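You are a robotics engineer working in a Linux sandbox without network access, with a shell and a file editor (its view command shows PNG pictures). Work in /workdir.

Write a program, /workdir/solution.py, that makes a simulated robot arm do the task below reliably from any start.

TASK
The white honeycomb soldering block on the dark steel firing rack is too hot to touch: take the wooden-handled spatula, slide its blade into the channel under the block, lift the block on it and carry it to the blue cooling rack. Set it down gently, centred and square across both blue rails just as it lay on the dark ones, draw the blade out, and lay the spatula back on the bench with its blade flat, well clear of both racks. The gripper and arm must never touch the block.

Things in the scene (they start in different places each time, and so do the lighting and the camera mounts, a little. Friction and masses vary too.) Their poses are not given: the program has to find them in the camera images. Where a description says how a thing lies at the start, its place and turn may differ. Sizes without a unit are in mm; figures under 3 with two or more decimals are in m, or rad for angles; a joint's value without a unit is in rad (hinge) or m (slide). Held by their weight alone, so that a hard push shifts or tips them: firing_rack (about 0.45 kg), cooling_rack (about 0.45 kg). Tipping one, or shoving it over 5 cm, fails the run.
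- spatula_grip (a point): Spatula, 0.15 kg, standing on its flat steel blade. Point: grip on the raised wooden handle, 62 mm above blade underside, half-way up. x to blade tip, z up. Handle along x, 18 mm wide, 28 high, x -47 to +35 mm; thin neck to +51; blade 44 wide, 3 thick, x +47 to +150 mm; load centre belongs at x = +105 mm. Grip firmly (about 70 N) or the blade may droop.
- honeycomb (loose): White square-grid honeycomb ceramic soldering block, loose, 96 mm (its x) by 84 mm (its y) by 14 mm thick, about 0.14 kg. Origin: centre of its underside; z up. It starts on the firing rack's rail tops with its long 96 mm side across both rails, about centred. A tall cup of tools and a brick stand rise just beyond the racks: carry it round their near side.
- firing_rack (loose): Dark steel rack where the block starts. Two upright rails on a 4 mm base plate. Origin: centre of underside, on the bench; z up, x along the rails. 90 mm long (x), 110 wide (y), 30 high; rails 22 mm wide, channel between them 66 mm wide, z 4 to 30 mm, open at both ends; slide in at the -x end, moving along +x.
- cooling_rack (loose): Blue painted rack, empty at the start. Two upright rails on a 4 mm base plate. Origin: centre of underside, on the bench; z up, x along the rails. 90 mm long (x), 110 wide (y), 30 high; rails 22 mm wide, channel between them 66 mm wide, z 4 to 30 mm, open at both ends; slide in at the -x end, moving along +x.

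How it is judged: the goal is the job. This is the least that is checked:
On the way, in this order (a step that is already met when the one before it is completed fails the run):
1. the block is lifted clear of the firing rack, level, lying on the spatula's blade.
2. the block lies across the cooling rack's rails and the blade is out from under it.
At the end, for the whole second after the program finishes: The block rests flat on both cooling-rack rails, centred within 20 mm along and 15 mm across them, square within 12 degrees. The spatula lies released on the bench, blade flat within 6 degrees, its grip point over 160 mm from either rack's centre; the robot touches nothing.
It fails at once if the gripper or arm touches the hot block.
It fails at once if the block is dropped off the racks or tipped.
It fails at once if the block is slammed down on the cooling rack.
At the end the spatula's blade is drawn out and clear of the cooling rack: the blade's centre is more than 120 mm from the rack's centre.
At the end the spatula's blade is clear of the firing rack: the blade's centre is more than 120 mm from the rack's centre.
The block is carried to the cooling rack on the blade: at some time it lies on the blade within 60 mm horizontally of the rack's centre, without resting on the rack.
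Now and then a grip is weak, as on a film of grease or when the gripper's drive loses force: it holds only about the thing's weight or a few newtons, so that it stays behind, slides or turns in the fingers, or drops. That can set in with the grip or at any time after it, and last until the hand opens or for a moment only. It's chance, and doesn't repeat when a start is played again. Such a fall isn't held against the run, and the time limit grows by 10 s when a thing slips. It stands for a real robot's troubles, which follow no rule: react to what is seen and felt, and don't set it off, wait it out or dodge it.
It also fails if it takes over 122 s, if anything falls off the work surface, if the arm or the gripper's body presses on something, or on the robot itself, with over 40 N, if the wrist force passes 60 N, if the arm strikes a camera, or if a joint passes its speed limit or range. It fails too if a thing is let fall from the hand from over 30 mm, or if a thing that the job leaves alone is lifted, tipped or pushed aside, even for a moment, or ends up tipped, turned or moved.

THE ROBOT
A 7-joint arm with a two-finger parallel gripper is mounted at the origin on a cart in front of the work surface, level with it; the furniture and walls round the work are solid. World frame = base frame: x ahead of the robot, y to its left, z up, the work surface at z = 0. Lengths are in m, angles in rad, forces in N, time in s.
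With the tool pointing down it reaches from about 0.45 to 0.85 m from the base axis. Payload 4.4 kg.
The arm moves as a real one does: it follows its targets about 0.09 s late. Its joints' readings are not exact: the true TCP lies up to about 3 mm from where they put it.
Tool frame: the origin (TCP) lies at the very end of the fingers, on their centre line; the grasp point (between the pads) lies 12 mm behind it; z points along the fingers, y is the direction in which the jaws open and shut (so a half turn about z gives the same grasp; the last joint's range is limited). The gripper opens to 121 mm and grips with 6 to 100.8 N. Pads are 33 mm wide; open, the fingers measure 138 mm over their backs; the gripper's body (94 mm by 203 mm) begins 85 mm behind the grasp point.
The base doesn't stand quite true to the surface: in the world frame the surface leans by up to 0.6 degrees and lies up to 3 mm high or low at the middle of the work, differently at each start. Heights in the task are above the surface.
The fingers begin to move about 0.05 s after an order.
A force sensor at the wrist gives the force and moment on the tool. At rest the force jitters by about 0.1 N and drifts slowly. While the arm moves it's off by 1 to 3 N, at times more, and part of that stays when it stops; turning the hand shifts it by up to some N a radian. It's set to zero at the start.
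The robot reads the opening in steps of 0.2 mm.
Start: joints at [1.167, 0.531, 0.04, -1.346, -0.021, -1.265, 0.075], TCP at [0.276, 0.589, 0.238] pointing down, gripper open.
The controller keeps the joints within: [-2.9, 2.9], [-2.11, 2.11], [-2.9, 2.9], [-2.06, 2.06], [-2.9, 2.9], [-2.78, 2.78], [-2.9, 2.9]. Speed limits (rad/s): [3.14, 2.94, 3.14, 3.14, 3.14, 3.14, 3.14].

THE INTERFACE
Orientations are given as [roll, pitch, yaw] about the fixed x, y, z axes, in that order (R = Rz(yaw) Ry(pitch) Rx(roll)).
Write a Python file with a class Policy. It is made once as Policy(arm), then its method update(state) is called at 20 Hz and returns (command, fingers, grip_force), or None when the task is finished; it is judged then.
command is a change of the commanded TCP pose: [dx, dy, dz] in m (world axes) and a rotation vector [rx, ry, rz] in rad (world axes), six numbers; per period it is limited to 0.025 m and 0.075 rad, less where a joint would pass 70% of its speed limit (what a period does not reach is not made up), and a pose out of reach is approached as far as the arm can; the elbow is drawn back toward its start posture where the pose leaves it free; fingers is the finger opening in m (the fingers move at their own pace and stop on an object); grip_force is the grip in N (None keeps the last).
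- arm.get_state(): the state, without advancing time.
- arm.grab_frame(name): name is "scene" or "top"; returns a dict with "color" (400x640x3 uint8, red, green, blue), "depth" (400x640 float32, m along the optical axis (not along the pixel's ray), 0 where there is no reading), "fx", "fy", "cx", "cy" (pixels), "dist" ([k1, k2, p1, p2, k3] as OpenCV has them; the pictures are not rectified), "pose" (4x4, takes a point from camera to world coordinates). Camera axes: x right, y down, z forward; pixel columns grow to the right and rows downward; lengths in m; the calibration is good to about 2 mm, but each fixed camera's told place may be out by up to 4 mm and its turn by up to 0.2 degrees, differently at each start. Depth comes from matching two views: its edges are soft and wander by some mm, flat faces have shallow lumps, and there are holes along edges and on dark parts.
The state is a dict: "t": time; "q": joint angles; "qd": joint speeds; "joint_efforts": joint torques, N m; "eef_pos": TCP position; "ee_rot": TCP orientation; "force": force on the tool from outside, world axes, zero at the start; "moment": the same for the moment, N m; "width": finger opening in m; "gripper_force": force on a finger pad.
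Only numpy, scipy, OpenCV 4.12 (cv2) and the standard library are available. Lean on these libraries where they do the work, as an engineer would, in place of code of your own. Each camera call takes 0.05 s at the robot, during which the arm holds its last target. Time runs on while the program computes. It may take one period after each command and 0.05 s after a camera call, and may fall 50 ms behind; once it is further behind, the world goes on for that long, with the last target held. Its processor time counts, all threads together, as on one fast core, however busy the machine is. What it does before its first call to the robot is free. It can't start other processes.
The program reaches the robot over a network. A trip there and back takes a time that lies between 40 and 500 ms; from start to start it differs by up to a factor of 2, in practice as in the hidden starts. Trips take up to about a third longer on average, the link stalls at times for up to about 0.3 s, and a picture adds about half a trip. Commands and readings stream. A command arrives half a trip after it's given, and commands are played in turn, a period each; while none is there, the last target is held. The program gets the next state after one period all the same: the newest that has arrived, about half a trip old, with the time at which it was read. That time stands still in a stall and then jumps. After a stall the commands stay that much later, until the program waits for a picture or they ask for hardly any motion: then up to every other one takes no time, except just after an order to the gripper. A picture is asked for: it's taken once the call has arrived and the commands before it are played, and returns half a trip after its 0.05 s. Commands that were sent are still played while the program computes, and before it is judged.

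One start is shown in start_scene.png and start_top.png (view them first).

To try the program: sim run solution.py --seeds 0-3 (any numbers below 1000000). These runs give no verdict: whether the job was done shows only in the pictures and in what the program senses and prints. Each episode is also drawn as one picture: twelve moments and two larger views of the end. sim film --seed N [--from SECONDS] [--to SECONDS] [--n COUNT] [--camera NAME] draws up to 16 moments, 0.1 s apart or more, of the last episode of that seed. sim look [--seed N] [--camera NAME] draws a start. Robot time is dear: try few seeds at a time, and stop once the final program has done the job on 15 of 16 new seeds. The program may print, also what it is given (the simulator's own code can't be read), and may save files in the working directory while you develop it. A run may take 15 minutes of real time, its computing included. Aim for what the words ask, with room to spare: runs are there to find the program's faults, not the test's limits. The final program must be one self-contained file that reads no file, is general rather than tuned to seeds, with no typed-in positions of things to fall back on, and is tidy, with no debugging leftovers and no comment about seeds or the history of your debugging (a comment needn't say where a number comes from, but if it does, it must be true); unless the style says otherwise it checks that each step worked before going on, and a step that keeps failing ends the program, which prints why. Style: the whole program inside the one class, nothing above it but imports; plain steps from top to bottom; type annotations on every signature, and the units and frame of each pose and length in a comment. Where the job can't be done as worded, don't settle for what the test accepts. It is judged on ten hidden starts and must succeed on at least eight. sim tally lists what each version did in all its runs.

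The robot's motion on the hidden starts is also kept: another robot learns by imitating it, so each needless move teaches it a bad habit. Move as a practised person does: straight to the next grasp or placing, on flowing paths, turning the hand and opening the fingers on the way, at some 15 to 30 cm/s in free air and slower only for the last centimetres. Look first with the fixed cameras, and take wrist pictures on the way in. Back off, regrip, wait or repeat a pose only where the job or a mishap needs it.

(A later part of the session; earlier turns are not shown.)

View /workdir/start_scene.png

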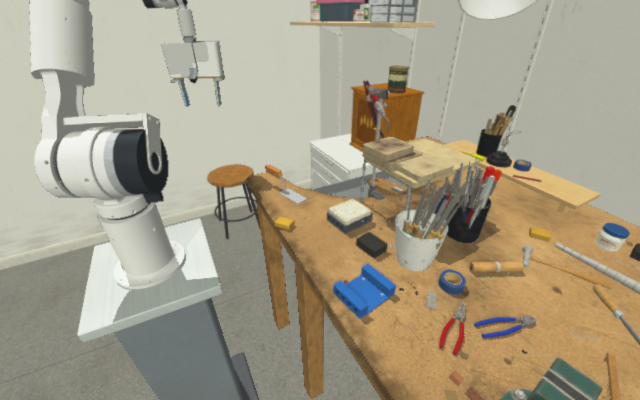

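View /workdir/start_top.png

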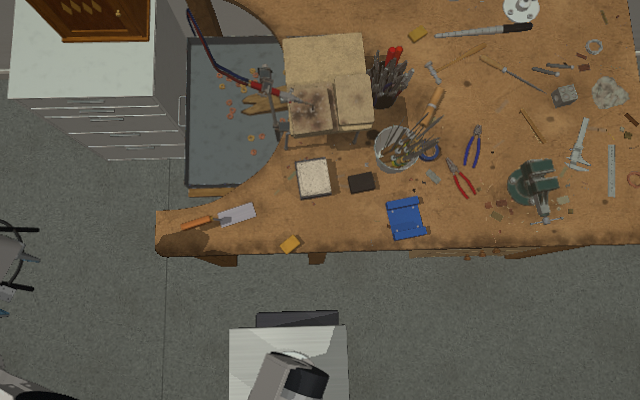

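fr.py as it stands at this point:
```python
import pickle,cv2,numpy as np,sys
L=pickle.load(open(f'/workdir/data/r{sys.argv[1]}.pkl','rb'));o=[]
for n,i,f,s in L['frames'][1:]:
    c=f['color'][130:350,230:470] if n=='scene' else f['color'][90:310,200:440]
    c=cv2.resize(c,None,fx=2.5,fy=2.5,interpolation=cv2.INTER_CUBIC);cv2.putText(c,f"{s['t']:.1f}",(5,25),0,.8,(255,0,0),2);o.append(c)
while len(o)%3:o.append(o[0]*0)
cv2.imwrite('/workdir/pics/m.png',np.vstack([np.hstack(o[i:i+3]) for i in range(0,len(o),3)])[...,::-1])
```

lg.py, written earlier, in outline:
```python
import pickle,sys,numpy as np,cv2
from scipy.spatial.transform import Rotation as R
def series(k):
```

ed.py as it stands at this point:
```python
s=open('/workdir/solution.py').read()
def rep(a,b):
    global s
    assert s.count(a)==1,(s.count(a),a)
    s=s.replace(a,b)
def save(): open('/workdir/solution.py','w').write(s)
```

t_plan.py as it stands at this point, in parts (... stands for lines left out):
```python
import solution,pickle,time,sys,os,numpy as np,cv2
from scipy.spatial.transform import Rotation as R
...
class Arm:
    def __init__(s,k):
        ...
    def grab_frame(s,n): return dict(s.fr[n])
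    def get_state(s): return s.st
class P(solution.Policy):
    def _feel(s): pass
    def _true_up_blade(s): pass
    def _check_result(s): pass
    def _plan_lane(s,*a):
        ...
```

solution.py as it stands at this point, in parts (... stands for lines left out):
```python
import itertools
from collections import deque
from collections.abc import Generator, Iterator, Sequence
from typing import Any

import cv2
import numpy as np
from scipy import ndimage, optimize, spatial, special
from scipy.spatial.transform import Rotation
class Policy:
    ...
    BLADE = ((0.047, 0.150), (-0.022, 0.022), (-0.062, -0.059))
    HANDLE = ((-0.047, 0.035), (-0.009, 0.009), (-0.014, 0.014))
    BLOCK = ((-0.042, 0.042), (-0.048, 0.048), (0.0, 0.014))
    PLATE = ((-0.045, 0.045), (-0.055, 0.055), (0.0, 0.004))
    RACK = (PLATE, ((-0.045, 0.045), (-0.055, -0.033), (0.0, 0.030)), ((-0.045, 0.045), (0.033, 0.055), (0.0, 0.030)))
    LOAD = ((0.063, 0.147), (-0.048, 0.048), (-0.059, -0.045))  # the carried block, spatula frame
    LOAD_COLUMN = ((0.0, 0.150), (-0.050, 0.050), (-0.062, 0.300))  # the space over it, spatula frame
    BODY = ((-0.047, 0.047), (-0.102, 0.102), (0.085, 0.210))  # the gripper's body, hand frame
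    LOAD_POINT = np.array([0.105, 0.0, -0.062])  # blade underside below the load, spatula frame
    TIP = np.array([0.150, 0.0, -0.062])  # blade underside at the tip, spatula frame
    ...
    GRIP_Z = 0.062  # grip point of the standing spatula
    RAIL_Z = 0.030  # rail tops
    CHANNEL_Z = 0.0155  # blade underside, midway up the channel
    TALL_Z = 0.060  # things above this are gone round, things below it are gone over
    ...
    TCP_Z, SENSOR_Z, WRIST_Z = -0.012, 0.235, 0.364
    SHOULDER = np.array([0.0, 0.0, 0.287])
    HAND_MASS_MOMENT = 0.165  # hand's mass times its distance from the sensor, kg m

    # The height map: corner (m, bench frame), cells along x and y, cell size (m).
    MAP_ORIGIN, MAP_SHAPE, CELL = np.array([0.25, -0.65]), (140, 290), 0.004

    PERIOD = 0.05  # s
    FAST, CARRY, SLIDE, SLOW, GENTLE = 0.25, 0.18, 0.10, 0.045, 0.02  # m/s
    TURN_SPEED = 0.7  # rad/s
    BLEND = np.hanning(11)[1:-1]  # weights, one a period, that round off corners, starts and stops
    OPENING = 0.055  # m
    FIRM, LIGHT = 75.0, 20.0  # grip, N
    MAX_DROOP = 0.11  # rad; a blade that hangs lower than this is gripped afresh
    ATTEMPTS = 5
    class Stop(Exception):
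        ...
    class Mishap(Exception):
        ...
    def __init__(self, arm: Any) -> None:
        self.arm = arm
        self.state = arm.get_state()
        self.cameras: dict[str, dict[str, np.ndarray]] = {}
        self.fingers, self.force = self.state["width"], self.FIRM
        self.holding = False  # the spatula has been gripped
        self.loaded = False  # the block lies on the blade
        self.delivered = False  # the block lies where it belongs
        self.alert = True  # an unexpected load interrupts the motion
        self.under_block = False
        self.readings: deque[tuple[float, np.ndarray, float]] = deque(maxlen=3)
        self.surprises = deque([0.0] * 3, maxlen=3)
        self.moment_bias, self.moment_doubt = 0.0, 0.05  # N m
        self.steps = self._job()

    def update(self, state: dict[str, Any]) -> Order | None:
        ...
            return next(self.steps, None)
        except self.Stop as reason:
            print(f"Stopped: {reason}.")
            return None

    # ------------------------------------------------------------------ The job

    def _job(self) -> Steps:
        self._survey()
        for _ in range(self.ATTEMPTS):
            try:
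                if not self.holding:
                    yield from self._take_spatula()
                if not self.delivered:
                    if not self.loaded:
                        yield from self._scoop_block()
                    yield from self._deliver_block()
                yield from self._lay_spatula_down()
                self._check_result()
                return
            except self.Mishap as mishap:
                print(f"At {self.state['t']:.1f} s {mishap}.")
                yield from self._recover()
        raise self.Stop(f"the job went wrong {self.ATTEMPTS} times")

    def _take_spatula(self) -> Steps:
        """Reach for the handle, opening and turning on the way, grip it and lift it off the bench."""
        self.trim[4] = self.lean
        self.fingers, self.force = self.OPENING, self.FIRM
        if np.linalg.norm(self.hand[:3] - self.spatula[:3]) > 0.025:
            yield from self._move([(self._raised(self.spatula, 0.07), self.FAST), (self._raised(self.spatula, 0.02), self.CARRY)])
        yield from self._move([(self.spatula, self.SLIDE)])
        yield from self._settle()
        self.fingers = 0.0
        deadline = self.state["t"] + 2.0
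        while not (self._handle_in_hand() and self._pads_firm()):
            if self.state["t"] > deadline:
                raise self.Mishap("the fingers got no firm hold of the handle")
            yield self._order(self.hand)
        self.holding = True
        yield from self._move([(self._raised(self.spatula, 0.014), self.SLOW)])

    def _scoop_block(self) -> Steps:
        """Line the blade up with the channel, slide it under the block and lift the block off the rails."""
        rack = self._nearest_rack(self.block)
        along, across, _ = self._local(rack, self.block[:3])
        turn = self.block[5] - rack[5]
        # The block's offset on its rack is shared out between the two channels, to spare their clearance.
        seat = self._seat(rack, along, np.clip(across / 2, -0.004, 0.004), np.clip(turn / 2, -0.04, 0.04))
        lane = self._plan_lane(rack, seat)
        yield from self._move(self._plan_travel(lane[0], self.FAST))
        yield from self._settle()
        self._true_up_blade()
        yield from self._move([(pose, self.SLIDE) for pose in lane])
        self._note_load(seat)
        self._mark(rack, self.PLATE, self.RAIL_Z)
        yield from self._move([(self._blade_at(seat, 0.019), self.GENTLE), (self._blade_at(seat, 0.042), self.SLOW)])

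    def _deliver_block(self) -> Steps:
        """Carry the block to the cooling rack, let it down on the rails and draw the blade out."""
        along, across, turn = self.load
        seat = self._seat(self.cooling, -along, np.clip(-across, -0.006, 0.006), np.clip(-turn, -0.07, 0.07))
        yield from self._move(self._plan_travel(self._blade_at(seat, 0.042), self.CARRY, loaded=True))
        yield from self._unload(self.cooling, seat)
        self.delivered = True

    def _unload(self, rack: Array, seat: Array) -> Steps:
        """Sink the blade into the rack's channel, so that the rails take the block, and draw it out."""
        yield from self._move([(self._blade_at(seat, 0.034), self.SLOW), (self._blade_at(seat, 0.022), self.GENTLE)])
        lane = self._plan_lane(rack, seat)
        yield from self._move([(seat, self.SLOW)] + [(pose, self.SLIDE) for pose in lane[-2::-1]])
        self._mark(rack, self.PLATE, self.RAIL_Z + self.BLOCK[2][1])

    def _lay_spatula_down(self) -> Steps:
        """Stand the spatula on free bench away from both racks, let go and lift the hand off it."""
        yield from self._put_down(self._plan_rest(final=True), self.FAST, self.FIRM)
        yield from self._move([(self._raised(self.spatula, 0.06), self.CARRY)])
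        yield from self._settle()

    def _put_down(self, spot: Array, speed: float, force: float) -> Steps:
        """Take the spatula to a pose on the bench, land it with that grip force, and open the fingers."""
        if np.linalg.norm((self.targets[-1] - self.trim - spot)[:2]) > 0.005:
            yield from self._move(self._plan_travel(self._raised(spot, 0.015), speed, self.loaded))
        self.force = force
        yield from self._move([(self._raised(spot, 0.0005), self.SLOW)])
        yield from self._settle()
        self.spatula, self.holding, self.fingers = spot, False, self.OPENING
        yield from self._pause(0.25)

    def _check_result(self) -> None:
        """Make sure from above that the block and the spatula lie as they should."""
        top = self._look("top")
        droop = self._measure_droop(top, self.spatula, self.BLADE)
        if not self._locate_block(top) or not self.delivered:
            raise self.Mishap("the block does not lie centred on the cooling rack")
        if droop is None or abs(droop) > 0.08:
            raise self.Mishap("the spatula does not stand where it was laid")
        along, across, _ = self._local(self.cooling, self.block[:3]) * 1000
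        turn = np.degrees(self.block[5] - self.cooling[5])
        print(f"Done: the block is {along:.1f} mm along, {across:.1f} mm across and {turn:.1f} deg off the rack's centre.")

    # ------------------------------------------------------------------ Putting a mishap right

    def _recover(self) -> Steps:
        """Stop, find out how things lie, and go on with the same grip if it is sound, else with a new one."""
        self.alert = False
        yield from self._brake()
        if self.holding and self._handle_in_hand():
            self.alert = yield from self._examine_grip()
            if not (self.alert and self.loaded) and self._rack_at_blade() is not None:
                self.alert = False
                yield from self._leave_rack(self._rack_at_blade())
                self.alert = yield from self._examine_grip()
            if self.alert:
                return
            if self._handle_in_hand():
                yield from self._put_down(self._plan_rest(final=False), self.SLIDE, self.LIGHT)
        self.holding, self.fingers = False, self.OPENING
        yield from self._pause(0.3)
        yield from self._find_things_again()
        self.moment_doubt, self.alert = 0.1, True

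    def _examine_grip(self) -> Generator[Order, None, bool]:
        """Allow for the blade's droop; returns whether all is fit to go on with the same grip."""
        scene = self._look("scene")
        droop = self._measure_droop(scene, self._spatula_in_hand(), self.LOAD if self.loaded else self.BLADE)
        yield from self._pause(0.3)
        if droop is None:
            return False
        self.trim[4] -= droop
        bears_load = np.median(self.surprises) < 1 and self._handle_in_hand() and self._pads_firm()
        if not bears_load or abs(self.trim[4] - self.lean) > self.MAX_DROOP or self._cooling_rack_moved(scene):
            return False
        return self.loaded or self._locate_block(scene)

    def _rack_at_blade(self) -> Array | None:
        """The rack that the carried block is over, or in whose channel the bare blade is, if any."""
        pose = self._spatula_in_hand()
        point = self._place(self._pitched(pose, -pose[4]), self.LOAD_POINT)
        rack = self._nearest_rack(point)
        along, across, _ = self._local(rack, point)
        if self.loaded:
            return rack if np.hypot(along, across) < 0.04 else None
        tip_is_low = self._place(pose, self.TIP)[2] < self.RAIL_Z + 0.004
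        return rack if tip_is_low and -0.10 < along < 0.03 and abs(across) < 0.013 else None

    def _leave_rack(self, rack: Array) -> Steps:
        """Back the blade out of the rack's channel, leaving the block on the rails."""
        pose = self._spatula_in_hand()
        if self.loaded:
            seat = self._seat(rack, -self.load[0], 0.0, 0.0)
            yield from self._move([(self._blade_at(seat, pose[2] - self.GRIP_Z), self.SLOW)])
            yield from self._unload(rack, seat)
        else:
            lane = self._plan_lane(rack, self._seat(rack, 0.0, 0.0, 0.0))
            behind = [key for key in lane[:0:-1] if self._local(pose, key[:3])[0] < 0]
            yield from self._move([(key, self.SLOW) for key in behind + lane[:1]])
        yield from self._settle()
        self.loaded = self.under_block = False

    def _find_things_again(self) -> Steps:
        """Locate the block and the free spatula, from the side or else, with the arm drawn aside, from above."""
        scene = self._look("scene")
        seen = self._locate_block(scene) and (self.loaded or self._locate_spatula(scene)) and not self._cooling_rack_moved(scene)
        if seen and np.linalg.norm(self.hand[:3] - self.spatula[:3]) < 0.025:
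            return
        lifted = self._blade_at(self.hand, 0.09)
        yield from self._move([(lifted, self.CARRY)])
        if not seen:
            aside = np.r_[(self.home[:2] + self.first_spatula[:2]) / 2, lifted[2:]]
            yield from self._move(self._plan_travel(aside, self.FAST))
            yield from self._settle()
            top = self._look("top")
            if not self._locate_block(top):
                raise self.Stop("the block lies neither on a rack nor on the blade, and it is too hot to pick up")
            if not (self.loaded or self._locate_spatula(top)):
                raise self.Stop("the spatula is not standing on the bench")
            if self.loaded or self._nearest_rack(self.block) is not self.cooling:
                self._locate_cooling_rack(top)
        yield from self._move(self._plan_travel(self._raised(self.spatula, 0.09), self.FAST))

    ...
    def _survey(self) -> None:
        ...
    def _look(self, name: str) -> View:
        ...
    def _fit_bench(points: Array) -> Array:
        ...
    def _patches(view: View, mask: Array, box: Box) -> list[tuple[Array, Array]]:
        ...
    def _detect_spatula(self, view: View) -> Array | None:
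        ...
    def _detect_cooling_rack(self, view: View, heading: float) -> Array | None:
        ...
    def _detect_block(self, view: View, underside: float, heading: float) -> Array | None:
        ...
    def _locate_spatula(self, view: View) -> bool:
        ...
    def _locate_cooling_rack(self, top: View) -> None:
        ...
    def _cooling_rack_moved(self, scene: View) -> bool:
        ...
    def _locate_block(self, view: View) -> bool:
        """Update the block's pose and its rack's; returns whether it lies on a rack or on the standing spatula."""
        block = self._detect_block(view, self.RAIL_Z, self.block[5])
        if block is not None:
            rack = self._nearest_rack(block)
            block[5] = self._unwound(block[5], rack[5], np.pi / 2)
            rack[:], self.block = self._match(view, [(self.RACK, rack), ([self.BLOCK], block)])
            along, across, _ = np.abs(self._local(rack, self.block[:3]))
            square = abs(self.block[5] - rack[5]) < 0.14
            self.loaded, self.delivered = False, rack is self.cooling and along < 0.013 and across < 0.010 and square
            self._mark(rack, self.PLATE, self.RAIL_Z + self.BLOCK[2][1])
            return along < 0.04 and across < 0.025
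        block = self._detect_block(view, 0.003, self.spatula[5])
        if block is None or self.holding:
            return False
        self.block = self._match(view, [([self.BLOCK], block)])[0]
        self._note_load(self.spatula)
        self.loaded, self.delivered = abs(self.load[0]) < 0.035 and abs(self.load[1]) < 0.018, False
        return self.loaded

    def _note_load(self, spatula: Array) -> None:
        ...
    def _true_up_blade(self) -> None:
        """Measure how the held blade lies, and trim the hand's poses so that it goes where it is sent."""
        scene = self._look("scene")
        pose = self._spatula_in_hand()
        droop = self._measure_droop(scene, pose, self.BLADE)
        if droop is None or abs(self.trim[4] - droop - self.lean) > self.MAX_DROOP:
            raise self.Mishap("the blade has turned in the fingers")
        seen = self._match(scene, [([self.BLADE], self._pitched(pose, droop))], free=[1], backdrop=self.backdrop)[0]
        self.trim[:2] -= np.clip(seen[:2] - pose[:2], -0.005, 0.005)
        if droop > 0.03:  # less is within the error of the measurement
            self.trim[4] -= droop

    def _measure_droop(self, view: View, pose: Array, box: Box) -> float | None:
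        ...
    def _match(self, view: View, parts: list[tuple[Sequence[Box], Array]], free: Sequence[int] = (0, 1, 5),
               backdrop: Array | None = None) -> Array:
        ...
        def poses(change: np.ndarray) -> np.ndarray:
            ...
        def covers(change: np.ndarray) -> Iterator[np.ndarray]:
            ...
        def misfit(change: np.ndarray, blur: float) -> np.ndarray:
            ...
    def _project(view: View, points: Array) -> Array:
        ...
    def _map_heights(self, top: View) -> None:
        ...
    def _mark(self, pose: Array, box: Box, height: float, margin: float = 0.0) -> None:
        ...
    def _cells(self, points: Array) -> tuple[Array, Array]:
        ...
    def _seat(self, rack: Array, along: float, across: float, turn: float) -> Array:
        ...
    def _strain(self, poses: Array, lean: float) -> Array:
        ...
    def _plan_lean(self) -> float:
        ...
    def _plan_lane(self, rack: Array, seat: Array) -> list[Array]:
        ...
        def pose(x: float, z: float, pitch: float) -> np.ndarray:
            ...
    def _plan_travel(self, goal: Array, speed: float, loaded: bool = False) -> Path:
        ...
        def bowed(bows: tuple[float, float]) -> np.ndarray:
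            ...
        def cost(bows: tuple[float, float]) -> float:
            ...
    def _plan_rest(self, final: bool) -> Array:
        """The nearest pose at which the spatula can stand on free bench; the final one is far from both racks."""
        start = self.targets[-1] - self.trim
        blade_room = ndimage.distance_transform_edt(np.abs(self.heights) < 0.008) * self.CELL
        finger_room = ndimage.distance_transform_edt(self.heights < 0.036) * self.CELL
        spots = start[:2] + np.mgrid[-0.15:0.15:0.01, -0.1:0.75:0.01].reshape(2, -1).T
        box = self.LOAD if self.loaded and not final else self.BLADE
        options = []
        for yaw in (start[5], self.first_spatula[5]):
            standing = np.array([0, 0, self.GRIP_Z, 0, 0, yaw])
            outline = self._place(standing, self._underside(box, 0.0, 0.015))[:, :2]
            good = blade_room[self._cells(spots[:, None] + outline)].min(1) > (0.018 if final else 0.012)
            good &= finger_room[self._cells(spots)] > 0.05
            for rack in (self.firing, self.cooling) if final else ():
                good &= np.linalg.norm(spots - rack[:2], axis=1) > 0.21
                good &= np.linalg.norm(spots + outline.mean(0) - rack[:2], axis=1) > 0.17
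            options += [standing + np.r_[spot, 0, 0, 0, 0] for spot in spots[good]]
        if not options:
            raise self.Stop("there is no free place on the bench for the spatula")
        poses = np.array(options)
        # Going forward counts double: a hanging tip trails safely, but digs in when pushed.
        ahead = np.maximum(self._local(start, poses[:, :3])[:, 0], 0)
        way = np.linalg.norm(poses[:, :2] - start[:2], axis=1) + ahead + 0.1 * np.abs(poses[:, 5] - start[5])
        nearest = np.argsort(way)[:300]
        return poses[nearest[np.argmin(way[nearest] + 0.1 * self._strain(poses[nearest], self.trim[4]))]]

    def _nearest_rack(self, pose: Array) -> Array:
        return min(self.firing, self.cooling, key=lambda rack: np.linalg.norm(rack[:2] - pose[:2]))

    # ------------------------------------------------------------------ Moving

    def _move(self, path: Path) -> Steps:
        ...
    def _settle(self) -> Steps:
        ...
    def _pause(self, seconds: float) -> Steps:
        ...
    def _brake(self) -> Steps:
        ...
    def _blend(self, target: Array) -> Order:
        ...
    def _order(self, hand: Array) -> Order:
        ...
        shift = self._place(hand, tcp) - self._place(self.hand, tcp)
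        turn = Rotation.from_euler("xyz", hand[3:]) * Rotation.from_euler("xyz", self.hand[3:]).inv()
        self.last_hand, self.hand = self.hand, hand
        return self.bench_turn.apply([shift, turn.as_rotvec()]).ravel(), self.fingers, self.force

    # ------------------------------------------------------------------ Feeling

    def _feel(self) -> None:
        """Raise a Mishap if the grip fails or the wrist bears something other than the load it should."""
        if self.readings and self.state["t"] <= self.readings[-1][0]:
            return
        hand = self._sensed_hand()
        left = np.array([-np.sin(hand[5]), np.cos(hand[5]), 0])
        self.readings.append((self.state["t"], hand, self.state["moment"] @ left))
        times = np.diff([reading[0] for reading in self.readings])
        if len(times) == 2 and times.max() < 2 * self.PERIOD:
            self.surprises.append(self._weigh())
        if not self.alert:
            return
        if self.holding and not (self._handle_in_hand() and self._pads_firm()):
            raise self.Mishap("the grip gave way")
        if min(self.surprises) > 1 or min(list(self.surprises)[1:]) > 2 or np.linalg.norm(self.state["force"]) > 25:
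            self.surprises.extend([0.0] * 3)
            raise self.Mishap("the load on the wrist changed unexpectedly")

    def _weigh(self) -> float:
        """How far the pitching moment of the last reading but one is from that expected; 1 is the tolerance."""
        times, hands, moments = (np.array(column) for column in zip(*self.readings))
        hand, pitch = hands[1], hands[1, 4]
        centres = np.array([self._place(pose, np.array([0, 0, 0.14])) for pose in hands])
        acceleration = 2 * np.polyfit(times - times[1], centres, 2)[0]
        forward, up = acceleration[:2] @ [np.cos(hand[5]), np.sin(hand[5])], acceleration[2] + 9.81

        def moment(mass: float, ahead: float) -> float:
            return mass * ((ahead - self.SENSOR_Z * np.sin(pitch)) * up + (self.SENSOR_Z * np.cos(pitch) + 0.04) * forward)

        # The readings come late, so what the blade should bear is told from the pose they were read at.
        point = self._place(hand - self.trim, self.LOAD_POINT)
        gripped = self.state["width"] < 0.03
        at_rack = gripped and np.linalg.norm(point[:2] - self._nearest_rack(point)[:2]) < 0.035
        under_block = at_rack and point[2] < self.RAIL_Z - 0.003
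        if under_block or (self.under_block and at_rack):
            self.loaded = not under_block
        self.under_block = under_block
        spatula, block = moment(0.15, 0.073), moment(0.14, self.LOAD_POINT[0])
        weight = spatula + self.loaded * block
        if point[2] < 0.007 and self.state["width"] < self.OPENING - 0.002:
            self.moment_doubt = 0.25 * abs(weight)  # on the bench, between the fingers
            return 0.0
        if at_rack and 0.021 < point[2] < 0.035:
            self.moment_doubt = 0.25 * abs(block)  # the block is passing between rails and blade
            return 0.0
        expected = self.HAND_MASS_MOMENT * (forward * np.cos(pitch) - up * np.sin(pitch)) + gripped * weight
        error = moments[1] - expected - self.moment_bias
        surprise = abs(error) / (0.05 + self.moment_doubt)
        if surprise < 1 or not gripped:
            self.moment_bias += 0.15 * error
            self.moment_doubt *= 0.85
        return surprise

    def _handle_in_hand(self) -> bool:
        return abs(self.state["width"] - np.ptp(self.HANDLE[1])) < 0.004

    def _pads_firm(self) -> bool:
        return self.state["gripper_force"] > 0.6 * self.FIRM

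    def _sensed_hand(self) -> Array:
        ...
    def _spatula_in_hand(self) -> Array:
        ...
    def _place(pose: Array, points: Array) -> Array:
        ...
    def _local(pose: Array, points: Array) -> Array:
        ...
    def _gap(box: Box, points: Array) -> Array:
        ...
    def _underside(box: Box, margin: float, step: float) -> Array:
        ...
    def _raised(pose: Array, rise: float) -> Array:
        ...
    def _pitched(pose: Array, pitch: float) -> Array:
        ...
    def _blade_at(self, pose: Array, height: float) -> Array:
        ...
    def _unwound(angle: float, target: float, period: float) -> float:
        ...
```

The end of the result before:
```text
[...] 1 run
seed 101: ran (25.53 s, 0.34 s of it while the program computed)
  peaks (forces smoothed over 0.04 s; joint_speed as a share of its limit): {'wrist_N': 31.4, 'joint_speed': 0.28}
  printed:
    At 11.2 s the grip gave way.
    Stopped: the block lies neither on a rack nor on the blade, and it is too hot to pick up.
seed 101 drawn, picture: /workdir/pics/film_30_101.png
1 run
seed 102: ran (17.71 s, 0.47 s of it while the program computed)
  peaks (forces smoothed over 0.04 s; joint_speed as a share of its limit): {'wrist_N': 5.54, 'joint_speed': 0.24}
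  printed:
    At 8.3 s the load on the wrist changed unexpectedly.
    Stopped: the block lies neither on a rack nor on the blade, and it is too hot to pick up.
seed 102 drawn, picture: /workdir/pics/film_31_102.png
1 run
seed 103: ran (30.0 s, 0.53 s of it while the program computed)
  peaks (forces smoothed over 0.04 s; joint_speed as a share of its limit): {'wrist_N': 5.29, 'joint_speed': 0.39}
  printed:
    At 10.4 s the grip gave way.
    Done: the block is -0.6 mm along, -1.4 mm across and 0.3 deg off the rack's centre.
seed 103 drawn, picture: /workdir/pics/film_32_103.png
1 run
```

```bash
cd /workdir; python3 lg.py 71 101 102 103; for k in 71 101 102; do python3 fr.py $k; cp pics/m.png pics/m$k.png; done; python3 - <<'E'
import cv2,numpy as np
o=[]
for k in (71,101,102):
    im=cv2.imread(f'/workdir/pics/m{k}.png');t=[im[i*550:(i+1)*550,j*600:(j+1)*600] for i in range(im.shape[0]//550) for j in range(3)]
    o.append(np.hstack([cv2.resize(x,None,fx=.8,fy=.8) for x in t[2:6]]))
cv2.imwrite('/workdir/pics/m.png',np.vstack(o))
E
```

View /workdir/pics/m.png

View /workdir/pics/g.png

```text
71 end err [-19.5  65.3  -3.1  -5.8  -2.1   5.4] [('top', 0, 0.43), ('scene', 0, 1.09), ('scene', 86, 6.29), ('scene', 154, 10.31), ('scene', 217, 14.07), ('top', 275, 17.56), ('scene', 276, 18.16), ('top', 276, 18.76)]
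101 end err [-29.7  75.6  -2.   -2.2  -3.1   1.1] [('top', 0, 0.47), ('scene', 0, 1.21), ('scene', 117, 8.07), ('scene', 206, 13.19), ('scene', 277, 17.45), ('scene', 309, 19.71), ('top', 353, 22.6), ('scene', 354, 23.28), ('top', 354, 23.98)]
102 end err [-7.1 29.7 -2.  -4.2 -1.6  1.1] [('top', 0, 0.26), ('scene', 0, 0.68), ('scene', 89, 5.85), ('scene', 150, 9.28), ('scene', 206, 12.47), ('top', 257, 15.49), ('scene', 258, 15.92), ('top', 258, 16.3)]
103 end err [-0.1  0.3 28.6  0.7 -0.5  0.8] [('top', 0, 0.32), ('scene', 0, 0.79), ('scene', 89, 5.96), ('scene', 188, 11.36), ('scene', 254, 15.15), ('top', 321, 19.25), ('top', 479, 27.67), ('scene', 480, 28.15), ('top', 480, 28.57)]
```

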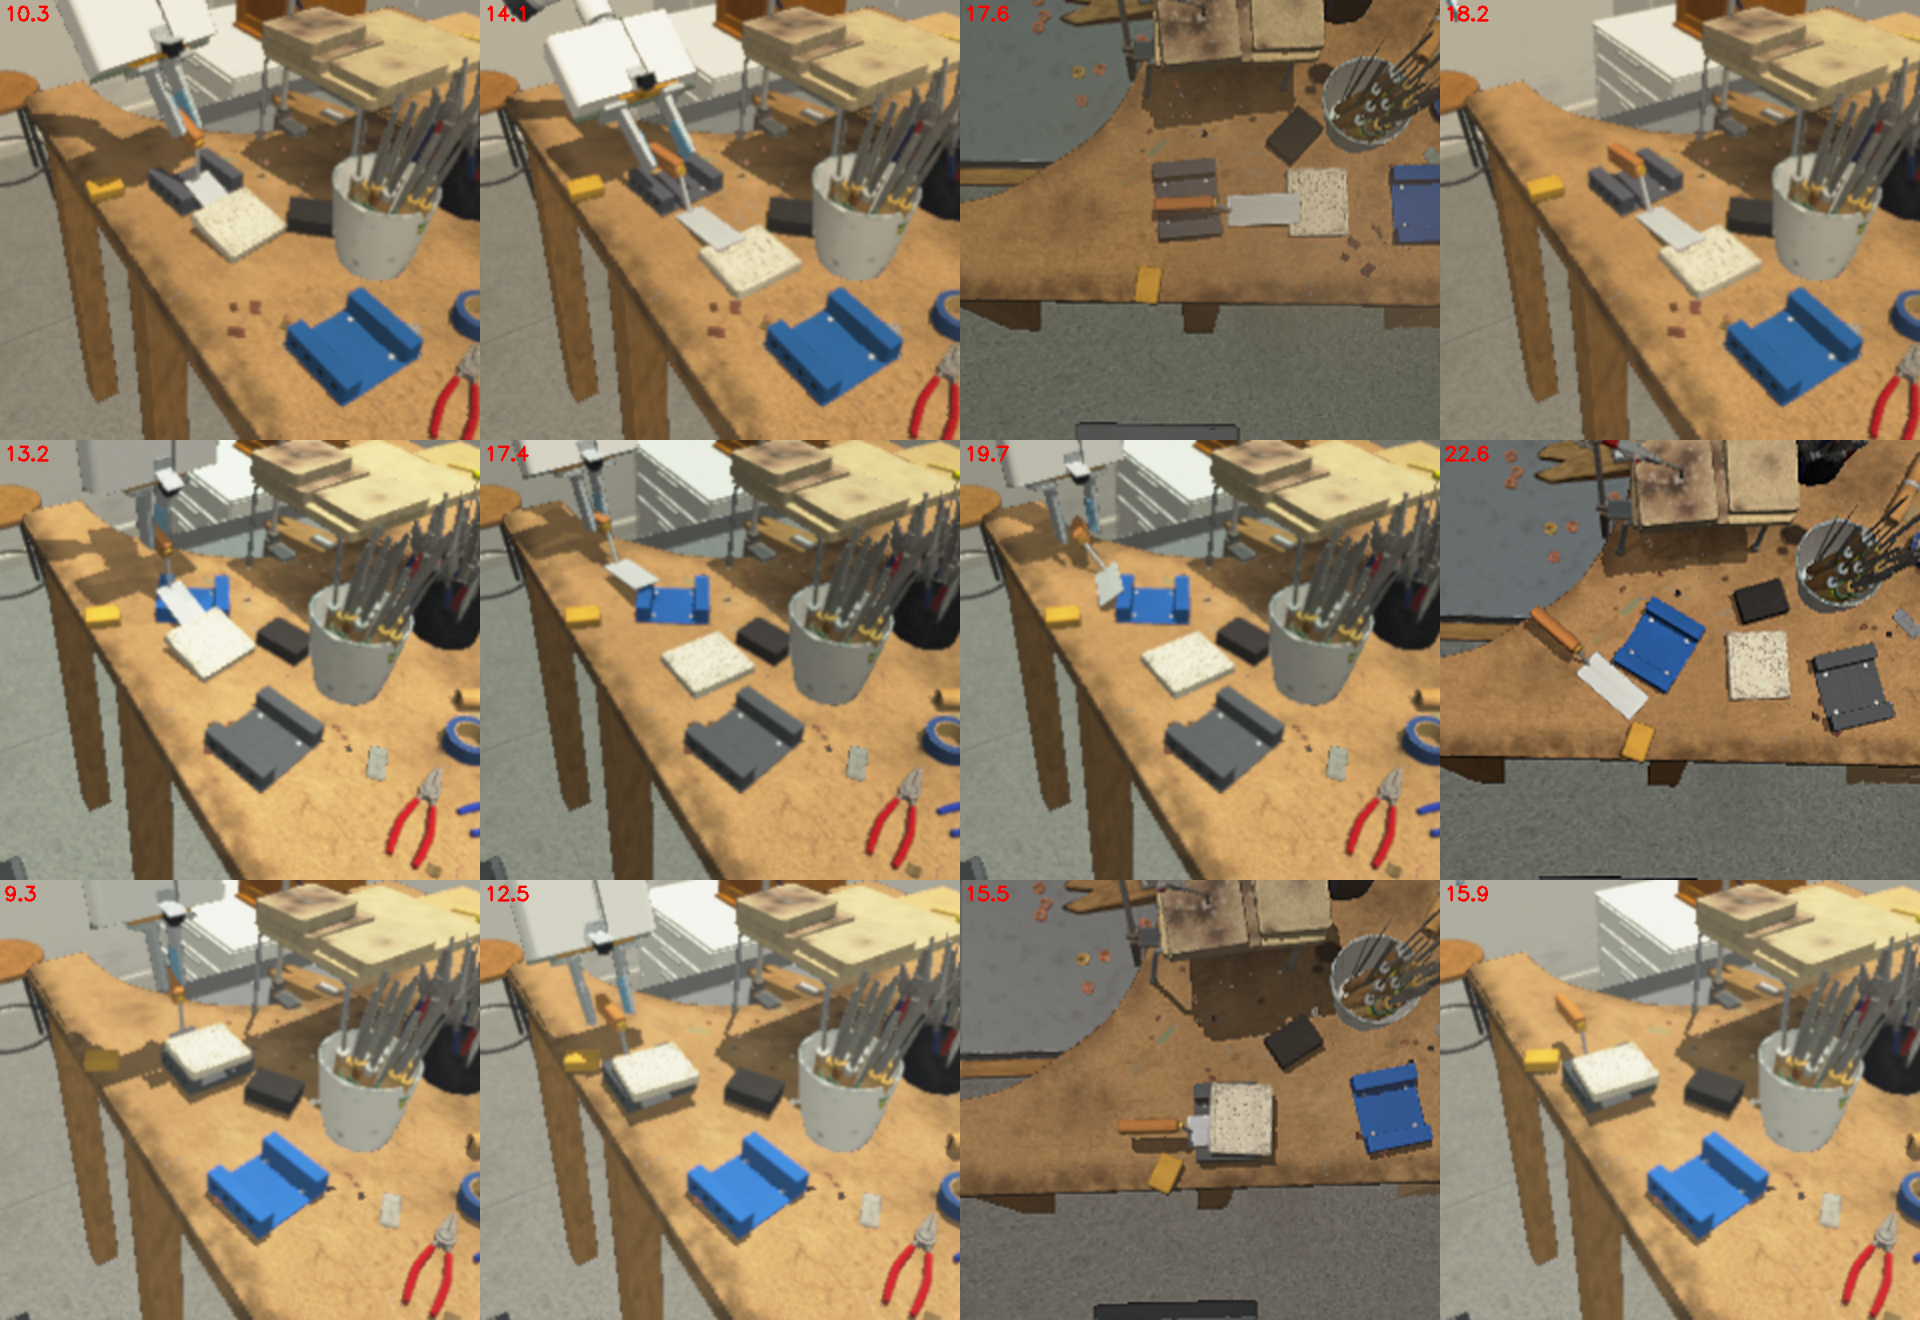

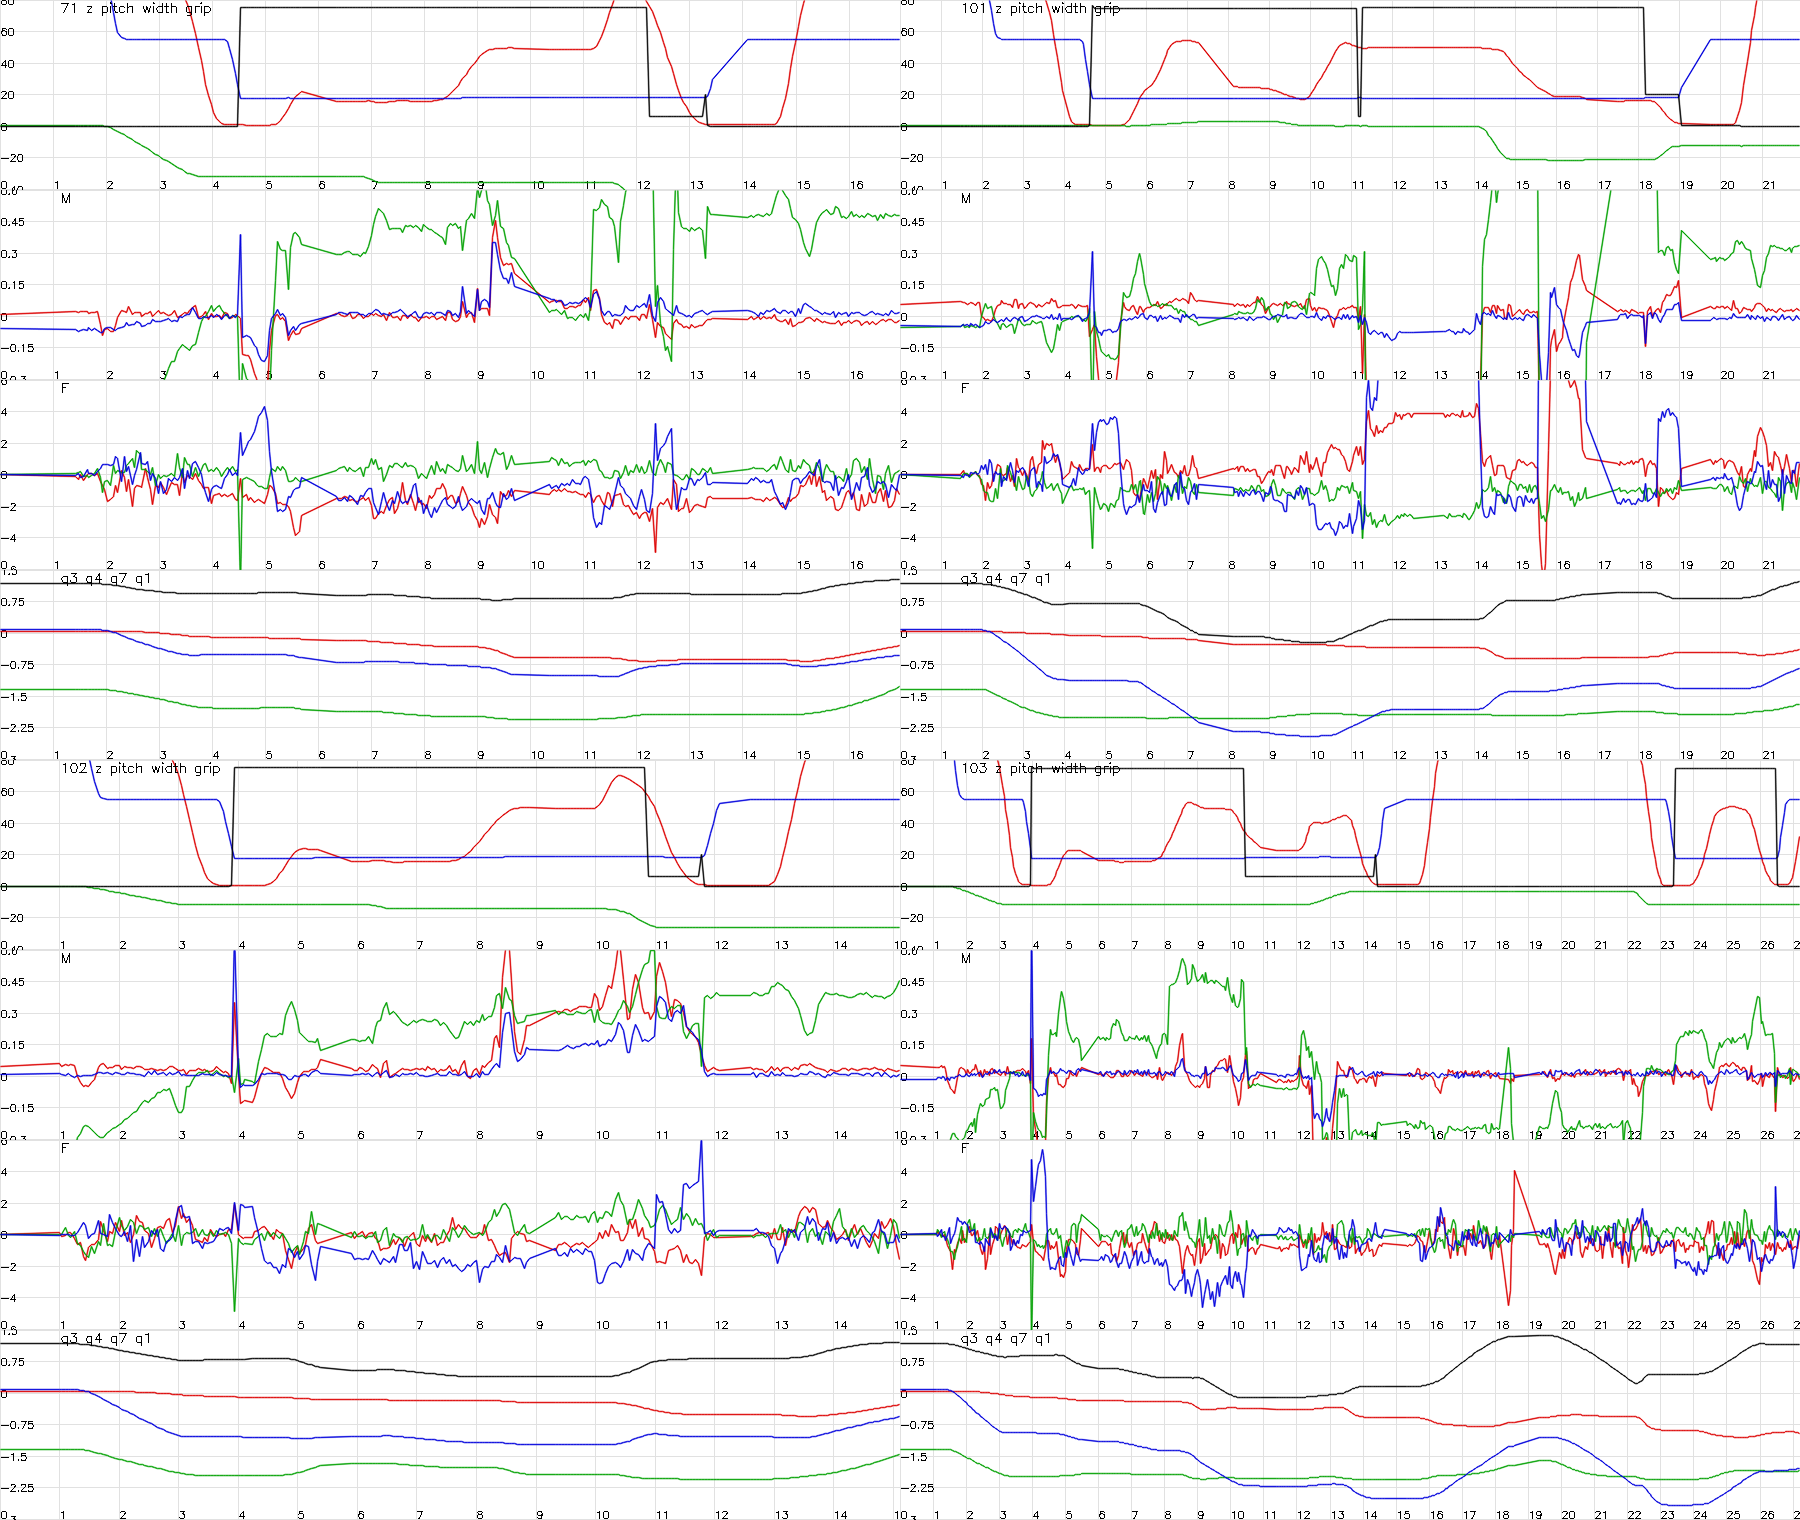

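```bash
cd /workdir; python3 - <<'E'
from lg import *
np.set_printoptions(precision=3,suppress=True,linewidth=200)
L,d=series(103)
for i in range(305,324): print(round(d['t'][i],2),d['C'][i],d['H'][i][:3],d['F'][i])
E
python3 - <<'E'
from ed import *
import ed
def span(a,b,new):
    t=ed.s;i=t.index(a);j=t.index(b,i);ed.s=t[:i]+new+t[j:]
span("    def _job(self)","    def _scoop_block",'''    def _job(self) -> Steps:
        self._survey()
        for _ in range(self.ATTEMPTS):
            try:
                if not self.holding and not (self.delivered and self._rack_margin(self.spatula) > 0.02):
                    yield from self._take_spatula()
                if not self.delivered:
                    if not self.loaded:
                        yield from self._scoop_block()
                    yield from self._deliver_block()
                if self.holding:
                    yield from self._put_down(self._plan_rest(final=True), self.FAST, self.FIRM)
                yield from self._finish()
                return
            except self.Mishap as mishap:
                print(f"At {self.state['t']:.1f} s {mishap}.")
                yield from self._recover()
        raise self.Stop(f"the job went wrong {self.ATTEMPTS} times")

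    def _take_spatula(self) -> Steps:
        """Reach for the handle, opening and turning on the way, grip it and lift it off the bench."""
        self.trim[4] = self.lean
        self.fingers, self.force = self.OPENING, self.FIRM
        if not self._at_handle():
            yield from self._move([(self._raised(self.spatula, 0.07), self.FAST), (self._raised(self.spatula, 0.02), self.BRISK)])
        yield from self._move([(self.spatula, self.SLIDE)])
        yield from self._settle()
        self.fingers = 0.0
        yield from self._pause(0.35)
        yield from self._move([(self._raised(self.spatula, 0.016), self.SLOW)])
        yield from self._feel_weight(lambda: self._handle_in_hand() and self._pads_firm(), "the spatula did not come up")
        self.holding = True

''')
rep('''        yield from self._move([(self._blade_at(seat, 0.019), self.GENTLE), (self._blade_at(seat, 0.042), self.SLOW)])
''','''        yield from self._move([(self._blade_at(seat, 0.019), self.GENTLE), (self._blade_at(seat, 0.043), self.SLOW)])
        yield from self._feel_weight(lambda: self.loaded, "the block did not come up")
        self._mark(rack, self.PLATE, self.RAIL_Z)
''')
rep('''        self._note_load(seat)
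        self._mark(rack, self.PLATE, self.RAIL_Z)
''','''        self._note_load(seat)
''')
rep("self._plan_travel(self._blade_at(seat, 0.042), self.CARRY, loaded=True)","self._plan_travel(self._blade_at(seat, 0.043), self.BRISK, loaded=True)")
span("    def _lay_spatula_down","    def _put_down","")
span("    def _check_result","        top = self._look",'''    def _finish(self) -> Steps:
        """Lift the hand off the handle, and make sure from above that block and spatula lie as they should."""
        if self._at_handle():
            yield from self._move([(self._raised(self.targets[-1] - self.trim, 0.06), self.BRISK)])
        yield from self._settle()
''')
span("    def _recover(self)","    def _find_things_again",'''    def _recover(self) -> Steps:
        """Stop, find out how things lie, and go on with the same grip if it is sound, else with a new one."""
        self.alert = False
        yield from self._brake()
        self.holding = self.fingers == 0 and self._handle_in_hand()
        if self.holding:
            if self.loaded:
                self._check_load(self._look("scene"))
            yield from self._leave_rack()
            self.alert = yield from self._examine_grip()
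            if self.alert:
                return
            if self._handle_in_hand():
                yield from self._put_down(self._plan_rest(final=False), self.SLIDE, self.LIGHT)
        self.holding, self.fingers = False, self.OPENING
        yield from self._pause(0.2)
        yield from self._find_things_again()
        self.moment_doubt, self.alert = 0.1, True

    def _check_load(self, scene: View) -> None:
        """Find out whether the block is on a rack's rails or still on the blade, and where."""
        if self._locate_block(scene):
            return
        self.trim[4] -= self._measure_droop(scene, self._spatula_in_hand(), self.LOAD) or 0.0
        points = self._local(self._spatula_in_hand(), scene["points"][np.abs(scene["warmth"] - 0.3) < 0.45])
        top_face = points[self._gap(((0.05, 0.25), (-0.08, 0.08), (-0.049, -0.041)), points) == 0]  # spatula frame
        if len(top_face) > 100:
            self.load[:2] = np.median(top_face - self.LOAD_POINT, axis=0)[:2]
        if len(top_face) <= 100 or not self._load_is_safe():
            raise self.Stop("the block has slid off the blade, and it is too hot to pick up")

    def _leave_rack(self) -> Steps:
        """If the blade is in a rack's channel or the block over its rails, leave the block there and back out."""
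        pose = self._spatula_in_hand()
        point = self._place(self._pitched(pose, -pose[4]), self.LOAD_POINT)
        rack = self._nearest_rack(point)
        along, across, height = self._local(rack, point)
        if self.loaded and np.hypot(along, across) < 0.04:
            seat = self._seat(rack, -self.load[0], 0.0, 0.0)
            yield from self._move([(self._blade_at(seat, height), self.SLOW)])
            yield from self._unload(rack, seat)
        elif not self.loaded and rack is self._nearest_rack(self.block) and -0.10 < along < 0.05 and abs(across) < 0.025:
            lane = self._plan_lane(rack, self._seat(rack, 0.0, 0.0, 0.0))
            level = [self._seat(rack, along, 0.0, 0.0)] if along > -0.015 else []
            behind = [key for key in lane[1:-1] if self._local(pose, key[:3])[0] < 0]
            yield from self._move([(key, self.SLOW) for key in level + behind + lane[:1]])
        else:
            return
        yield from self._settle()
        self.loaded = self.under_block = False

    def _examine_grip(self) -> Generator[Order, None, bool]:
        """Allow for the blade's droop; returns whether all is fit to go on with the same grip."""
        scene = self._look("scene")
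        droop = self._measure_droop(scene, self._spatula_in_hand(), self.LOAD if self.loaded else self.BLADE)
        yield from self._pause(0.3)
        if droop is None:
            return False
        self.trim[4] -= max(droop, 0.0)
        bears_load = self.steady > 1 and self._handle_in_hand() and self._pads_firm()
        if not bears_load or self.lean - self.trim[4] > self.MAX_DROOP or self._cooling_rack_moved(scene):
            return False
        return self.loaded or self._locate_block(scene)

''')
rep("if seen and np.linalg.norm(self.hand[:3] - self.spatula[:3]) < 0.025:","if seen and self._at_handle():")
rep("yield from self._move([(lifted, self.CARRY)])","yield from self._move([(lifted, self.BRISK)])")
rep('''        self.loaded, self.delivered = abs(self.load[0]) < 0.035 and abs(self.load[1]) < 0.018, False
        return self.loaded
''','''        self.loaded, self.delivered = self._load_is_safe(), False
        return self.loaded
''')
rep('''    def _true_up_blade(''','''    def _load_is_safe(self) -> bool:
        """Whether the block's centre is well over the blade."""
        return abs(self.load[0]) < 0.033 and abs(self.load[1]) < 0.016

    def _true_up_blade(''')
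rep("abs(self.trim[4] - droop - self.lean) > self.MAX_DROOP","self.lean - self.trim[4] + droop > self.MAX_DROOP")
rep('''    FAST, CARRY, SLIDE, SLOW, GENTLE = 0.25, 0.18, 0.10, 0.045, 0.02''','''    FAST, BRISK, SLIDE, SLOW, GENTLE = 0.25, 0.21, 0.10, 0.04, 0.02''')
rep('''            for rack in (self.firing, self.cooling) if final else ():
                good &= np.linalg.norm(spots - rack[:2], axis=1) > 0.21
                good &= np.linalg.norm(spots + outline.mean(0) - rack[:2], axis=1) > 0.17
            options += [standing + np.r_[spot, 0, 0, 0, 0] for spot in spots[good]]
        if not options:
            raise self.Stop("there is no free place on the bench for the spatula")
        poses = np.array(options)
        # Going forward counts double: a hanging tip trails safely, but digs in when pushed.
        ahead = np.maximum(self._local(start, poses[:, :3])[:, 0], 0)
        way = np.linalg.norm(poses[:, :2] - start[:2], axis=1) + ahead + 0.1 * np.abs(poses[:, 5] - start[5])
''','''            options.append(standing + np.pad(spots[good], ((0, 0), (0, 4))))
        poses = np.vstack(options)
        if final:
            poses = poses[self._rack_margin(poses) > 0.05]
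        if not len(poses):
            raise self.Stop("there is no free place on the bench for the spatula")
        ahead, aside, _ = self._local(self._blade_at(start, 0.0), poses[:, :3]).T
        way = np.hypot(ahead, aside) + 0.1 * np.abs(poses[:, 5] - start[5])
        if not final:
            way += 2 * (np.maximum(ahead, 0) + np.abs(aside))  # a hanging tip trails safely only straight back
''')
rep('''    def _nearest_rack(''','''    def _rack_margin(self, poses: Array) -> Array:
        """By how much the standing spatula's grip point and blade are farther from both racks than they must be."""
        grips, yaws = poses[..., None, :2], poses[..., None, 5]
        blades = grips + np.mean(self.BLADE[0]) * np.stack([np.cos(yaws), np.sin(yaws)], -1)
        racks = np.array([self.firing[:2], self.cooling[:2]])
        return np.minimum(np.linalg.norm(grips - racks, axis=-1) - 0.16, np.linalg.norm(blades - racks, axis=-1) - 0.12).min(-1)

    def _nearest_rack(''')
rep('''    def _feel(self)''','''    def _feel_weight(self, lifted: Callable[[], bool], failure: str) -> Steps:
        """Stay at the last target until the readings show the thing lifted and its weight on the wrist."""
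        deadline = self.state["t"] + 2.0
        while not (lifted() and self.steady >= 2):
            if self.state["t"] > deadline:
                raise self.Mishap(failure)
            yield self._blend(self.targets[-1])

    def _feel(self)''')
rep('''        if len(times) == 2 and times.max() < 2 * self.PERIOD:
            self.surprises.append(self._weigh())
''','''        surprise = self._weigh() if len(times) == 2 and times.max() < 2 * self.PERIOD else None
        self.steady = self.steady + 1 if surprise is not None and surprise < 1 else 0
        self.surprises.append(surprise or 0.0)
''')
rep('''    def _weigh(self) -> float:
        """How far the pitching moment of the last reading but one is from that expected; 1 is the tolerance."""''','''    def _weigh(self) -> float | None:
        """How far the pitching moment of the last reading but one is from that expected; 1 is the tolerance.

        None where a load is being taken up or set down.
        """''')
rep('''  # on the bench, between the fingers
            return 0.0''','''  # on the bench, between the fingers
            return None''')
rep('''between rails and blade
            return 0.0''','''between rails and blade
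            return None''')
rep("point[2] < 0.007","point[2] < 0.006");rep("0.021 < point[2] < 0.035","0.021 < point[2] < 0.034")
rep('''    def _handle_in_hand(''','''    def _at_handle(self) -> bool:
        """Whether the hand has been sent to where its fingers are round the standing spatula's handle."""
        return np.linalg.norm(self.targets[-1][:3] - self.spatula[:3]) < 0.025

    def _handle_in_hand(''')
rep('''        self.under_block = False
        self.readings: deque[tuple[float, np.ndarray, float]] = deque(maxlen=3)
        self.surprises = deque([0.0] * 3, maxlen=3)
''','''        self.under_block = False  # the last reading had the blade in a channel
        self.readings: deque[tuple[float, np.ndarray, float]] = deque(maxlen=3)  # time, hand pose, pitching moment
        self.surprises = deque([0.0] * 3, maxlen=3)  # see _weigh
        self.steady = 0  # readings in a row with the load as expected
''')
rep("import Generator,","import Callable, Generator,")
save()
E
sed -i 's/    def _check_result(s): pass/    def _finish(s): yield from s._settle()\n    def _feel_weight(s,*a): yield from s._pause(0)/' t_plan.py; OMP_NUM_THREADS=1 python3 t_plan.py 0 1 2 5 8 9 71 100 101 102 103 | cut -c1-100
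```

```text
17.82 [ 0.373  0.297  0.152  0.    -0.061 -1.381] [0.399 0.199 0.154] [ 0.019 -0.465 -0.122]
17.86 [ 0.37   0.309  0.152  0.    -0.061 -1.381] [0.397 0.209 0.154] [-1.203 -1.065 -0.755]
17.92 [ 0.367  0.321  0.152  0.    -0.061 -1.381] [0.393 0.223 0.154] [-1.594 -0.055 -0.521]
17.97 [ 0.364  0.333  0.152  0.    -0.061 -1.381] [0.39  0.235 0.154] [-0.506  0.089 -0.598]
18.02 [ 0.36   0.345  0.152  0.    -0.061 -1.381] [0.387 0.247 0.154] [-0.254 -0.068  0.08 ]
18.07 [ 0.357  0.357  0.152  0.    -0.061 -1.381] [0.384 0.259 0.154] [-0.601  0.514 -0.285]
18.12 [ 0.354  0.369  0.152  0.    -0.061 -1.381] [0.381 0.271 0.154] [-0.841 -0.846 -0.309]
18.15 [ 0.351  0.381  0.152  0.    -0.061 -1.381] [0.379 0.279 0.154] [-0.043 -0.649  0.126]
18.15 [ 0.348  0.392  0.152  0.    -0.061 -1.381] [0.379 0.279 0.154] [-0.043 -0.649  0.126]
18.15 [ 0.345  0.403  0.152  0.    -0.061 -1.381] [0.379 0.279 0.154] [-0.043 -0.649  0.126]
18.15 [ 0.342  0.413  0.152  0.    -0.061 -1.381] [0.379 0.279 0.154] [-0.043 -0.649  0.126]
18.15 [ 0.341  0.42   0.152  0.    -0.061 -1.381] [0.379 0.279 0.154] [-0.043 -0.649  0.126]
18.42 [ 0.339  0.425  0.152  0.    -0.061 -1.381] [0.362 0.341 0.154] [-4.531  0.012 -0.48 ]
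18.47 [ 0.339  0.427  0.152  0.    -0.061 -1.381] [0.361 0.345 0.153] [-3.556 -0.422  0.347]
18.52 [ 0.338  0.428  0.152  0.    -0.061 -1.381] [0.36  0.346 0.153] [-0.727 -0.077  0.063]
18.56 [ 0.338  0.429  0.152  0.    -0.061 -1.381] [0.36  0.345 0.153] [ 0.317 -0.16  -0.088]
18.61 [ 0.338  0.428  0.152  0.    -0.061 -1.381] [0.36  0.347 0.154] [ 4.036  0.04  -0.009]
19.36 [ 0.339  0.427  0.152  0.    -0.061 -1.381] [0.339 0.428 0.153] [-0.643 -0.079  0.201]
19.41 [ 0.339  0.425  0.152  0.    -0.061 -1.381] [0.339 0.428 0.153] [-0.636 -0.215  0.028]
0 T 12.85 cpu [0.39, 0.05] lean -12 gap 20 24 reach 0.464 [0, 6] scene det [ 0.8  2.6 -1.6] [ 3.3  2
1 T 12.6 cpu [0.35, 0.04, 0.05, 0.03] lean -8 gap 12 8 reach 0.467 [9, 0] scene det [-4.1  1.   2.2]
2 T 13.15 cpu [0.37, 0.04] lean -8 gap 31 31 reach 0.491 [0, 0] scene det [-3.6 -3.   2.4] [-1.2  3.
5 T 13.05 cpu [0.35, 0.03, 0.04] lean -16 gap 18 13 reach 0.477 [0, 0] scene det [-0.3  3.  -0.2] [ 
8 T 13.05 cpu [0.38, 0.04, 0.04, 0.04] lean 0 gap 13 48 reach 0.485 [0, 3] scene det [-3.9  4.4  0.4
9 T 12.05 cpu [0.35, 0.03] lean 8 gap 59 23 reach 0.465 [12, 3] scene det [-1.4  3.2 -0.1] [ 2.1  0.
71 T 13.1 cpu [0.32, 0.04, 0.04] lean -32 gap 35 15 reach 0.463 [0, 0] scene det [ 2.2  4.2 -0.7] [3
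100 T 13.4 cpu [0.33, 0.03, 0.05, 0.04] lean -24 gap 0 16 reach 0.458 [0, 12] scene det [0.  1.1 0.8
101 T 12.25 cpu [0.32] lean 0 gap 44 26 reach 0.471 [3, 0] scene det [ 2.1  1.2 -1.7] [2.  2.  0.3]
102 T 12.5 cpu [0.32, 0.05] lean -12 gap 13 16 reach 0.464 [0, 6] scene det [ 0.6  4.2 -0.4] [ 2.6 -
103 T 12.9 cpu [0.31, 0.04] lean -12 gap 16 35 reach 0.463 [0, 9] scene det [ 3.2  5.7 -0.9] [ 0.5
```

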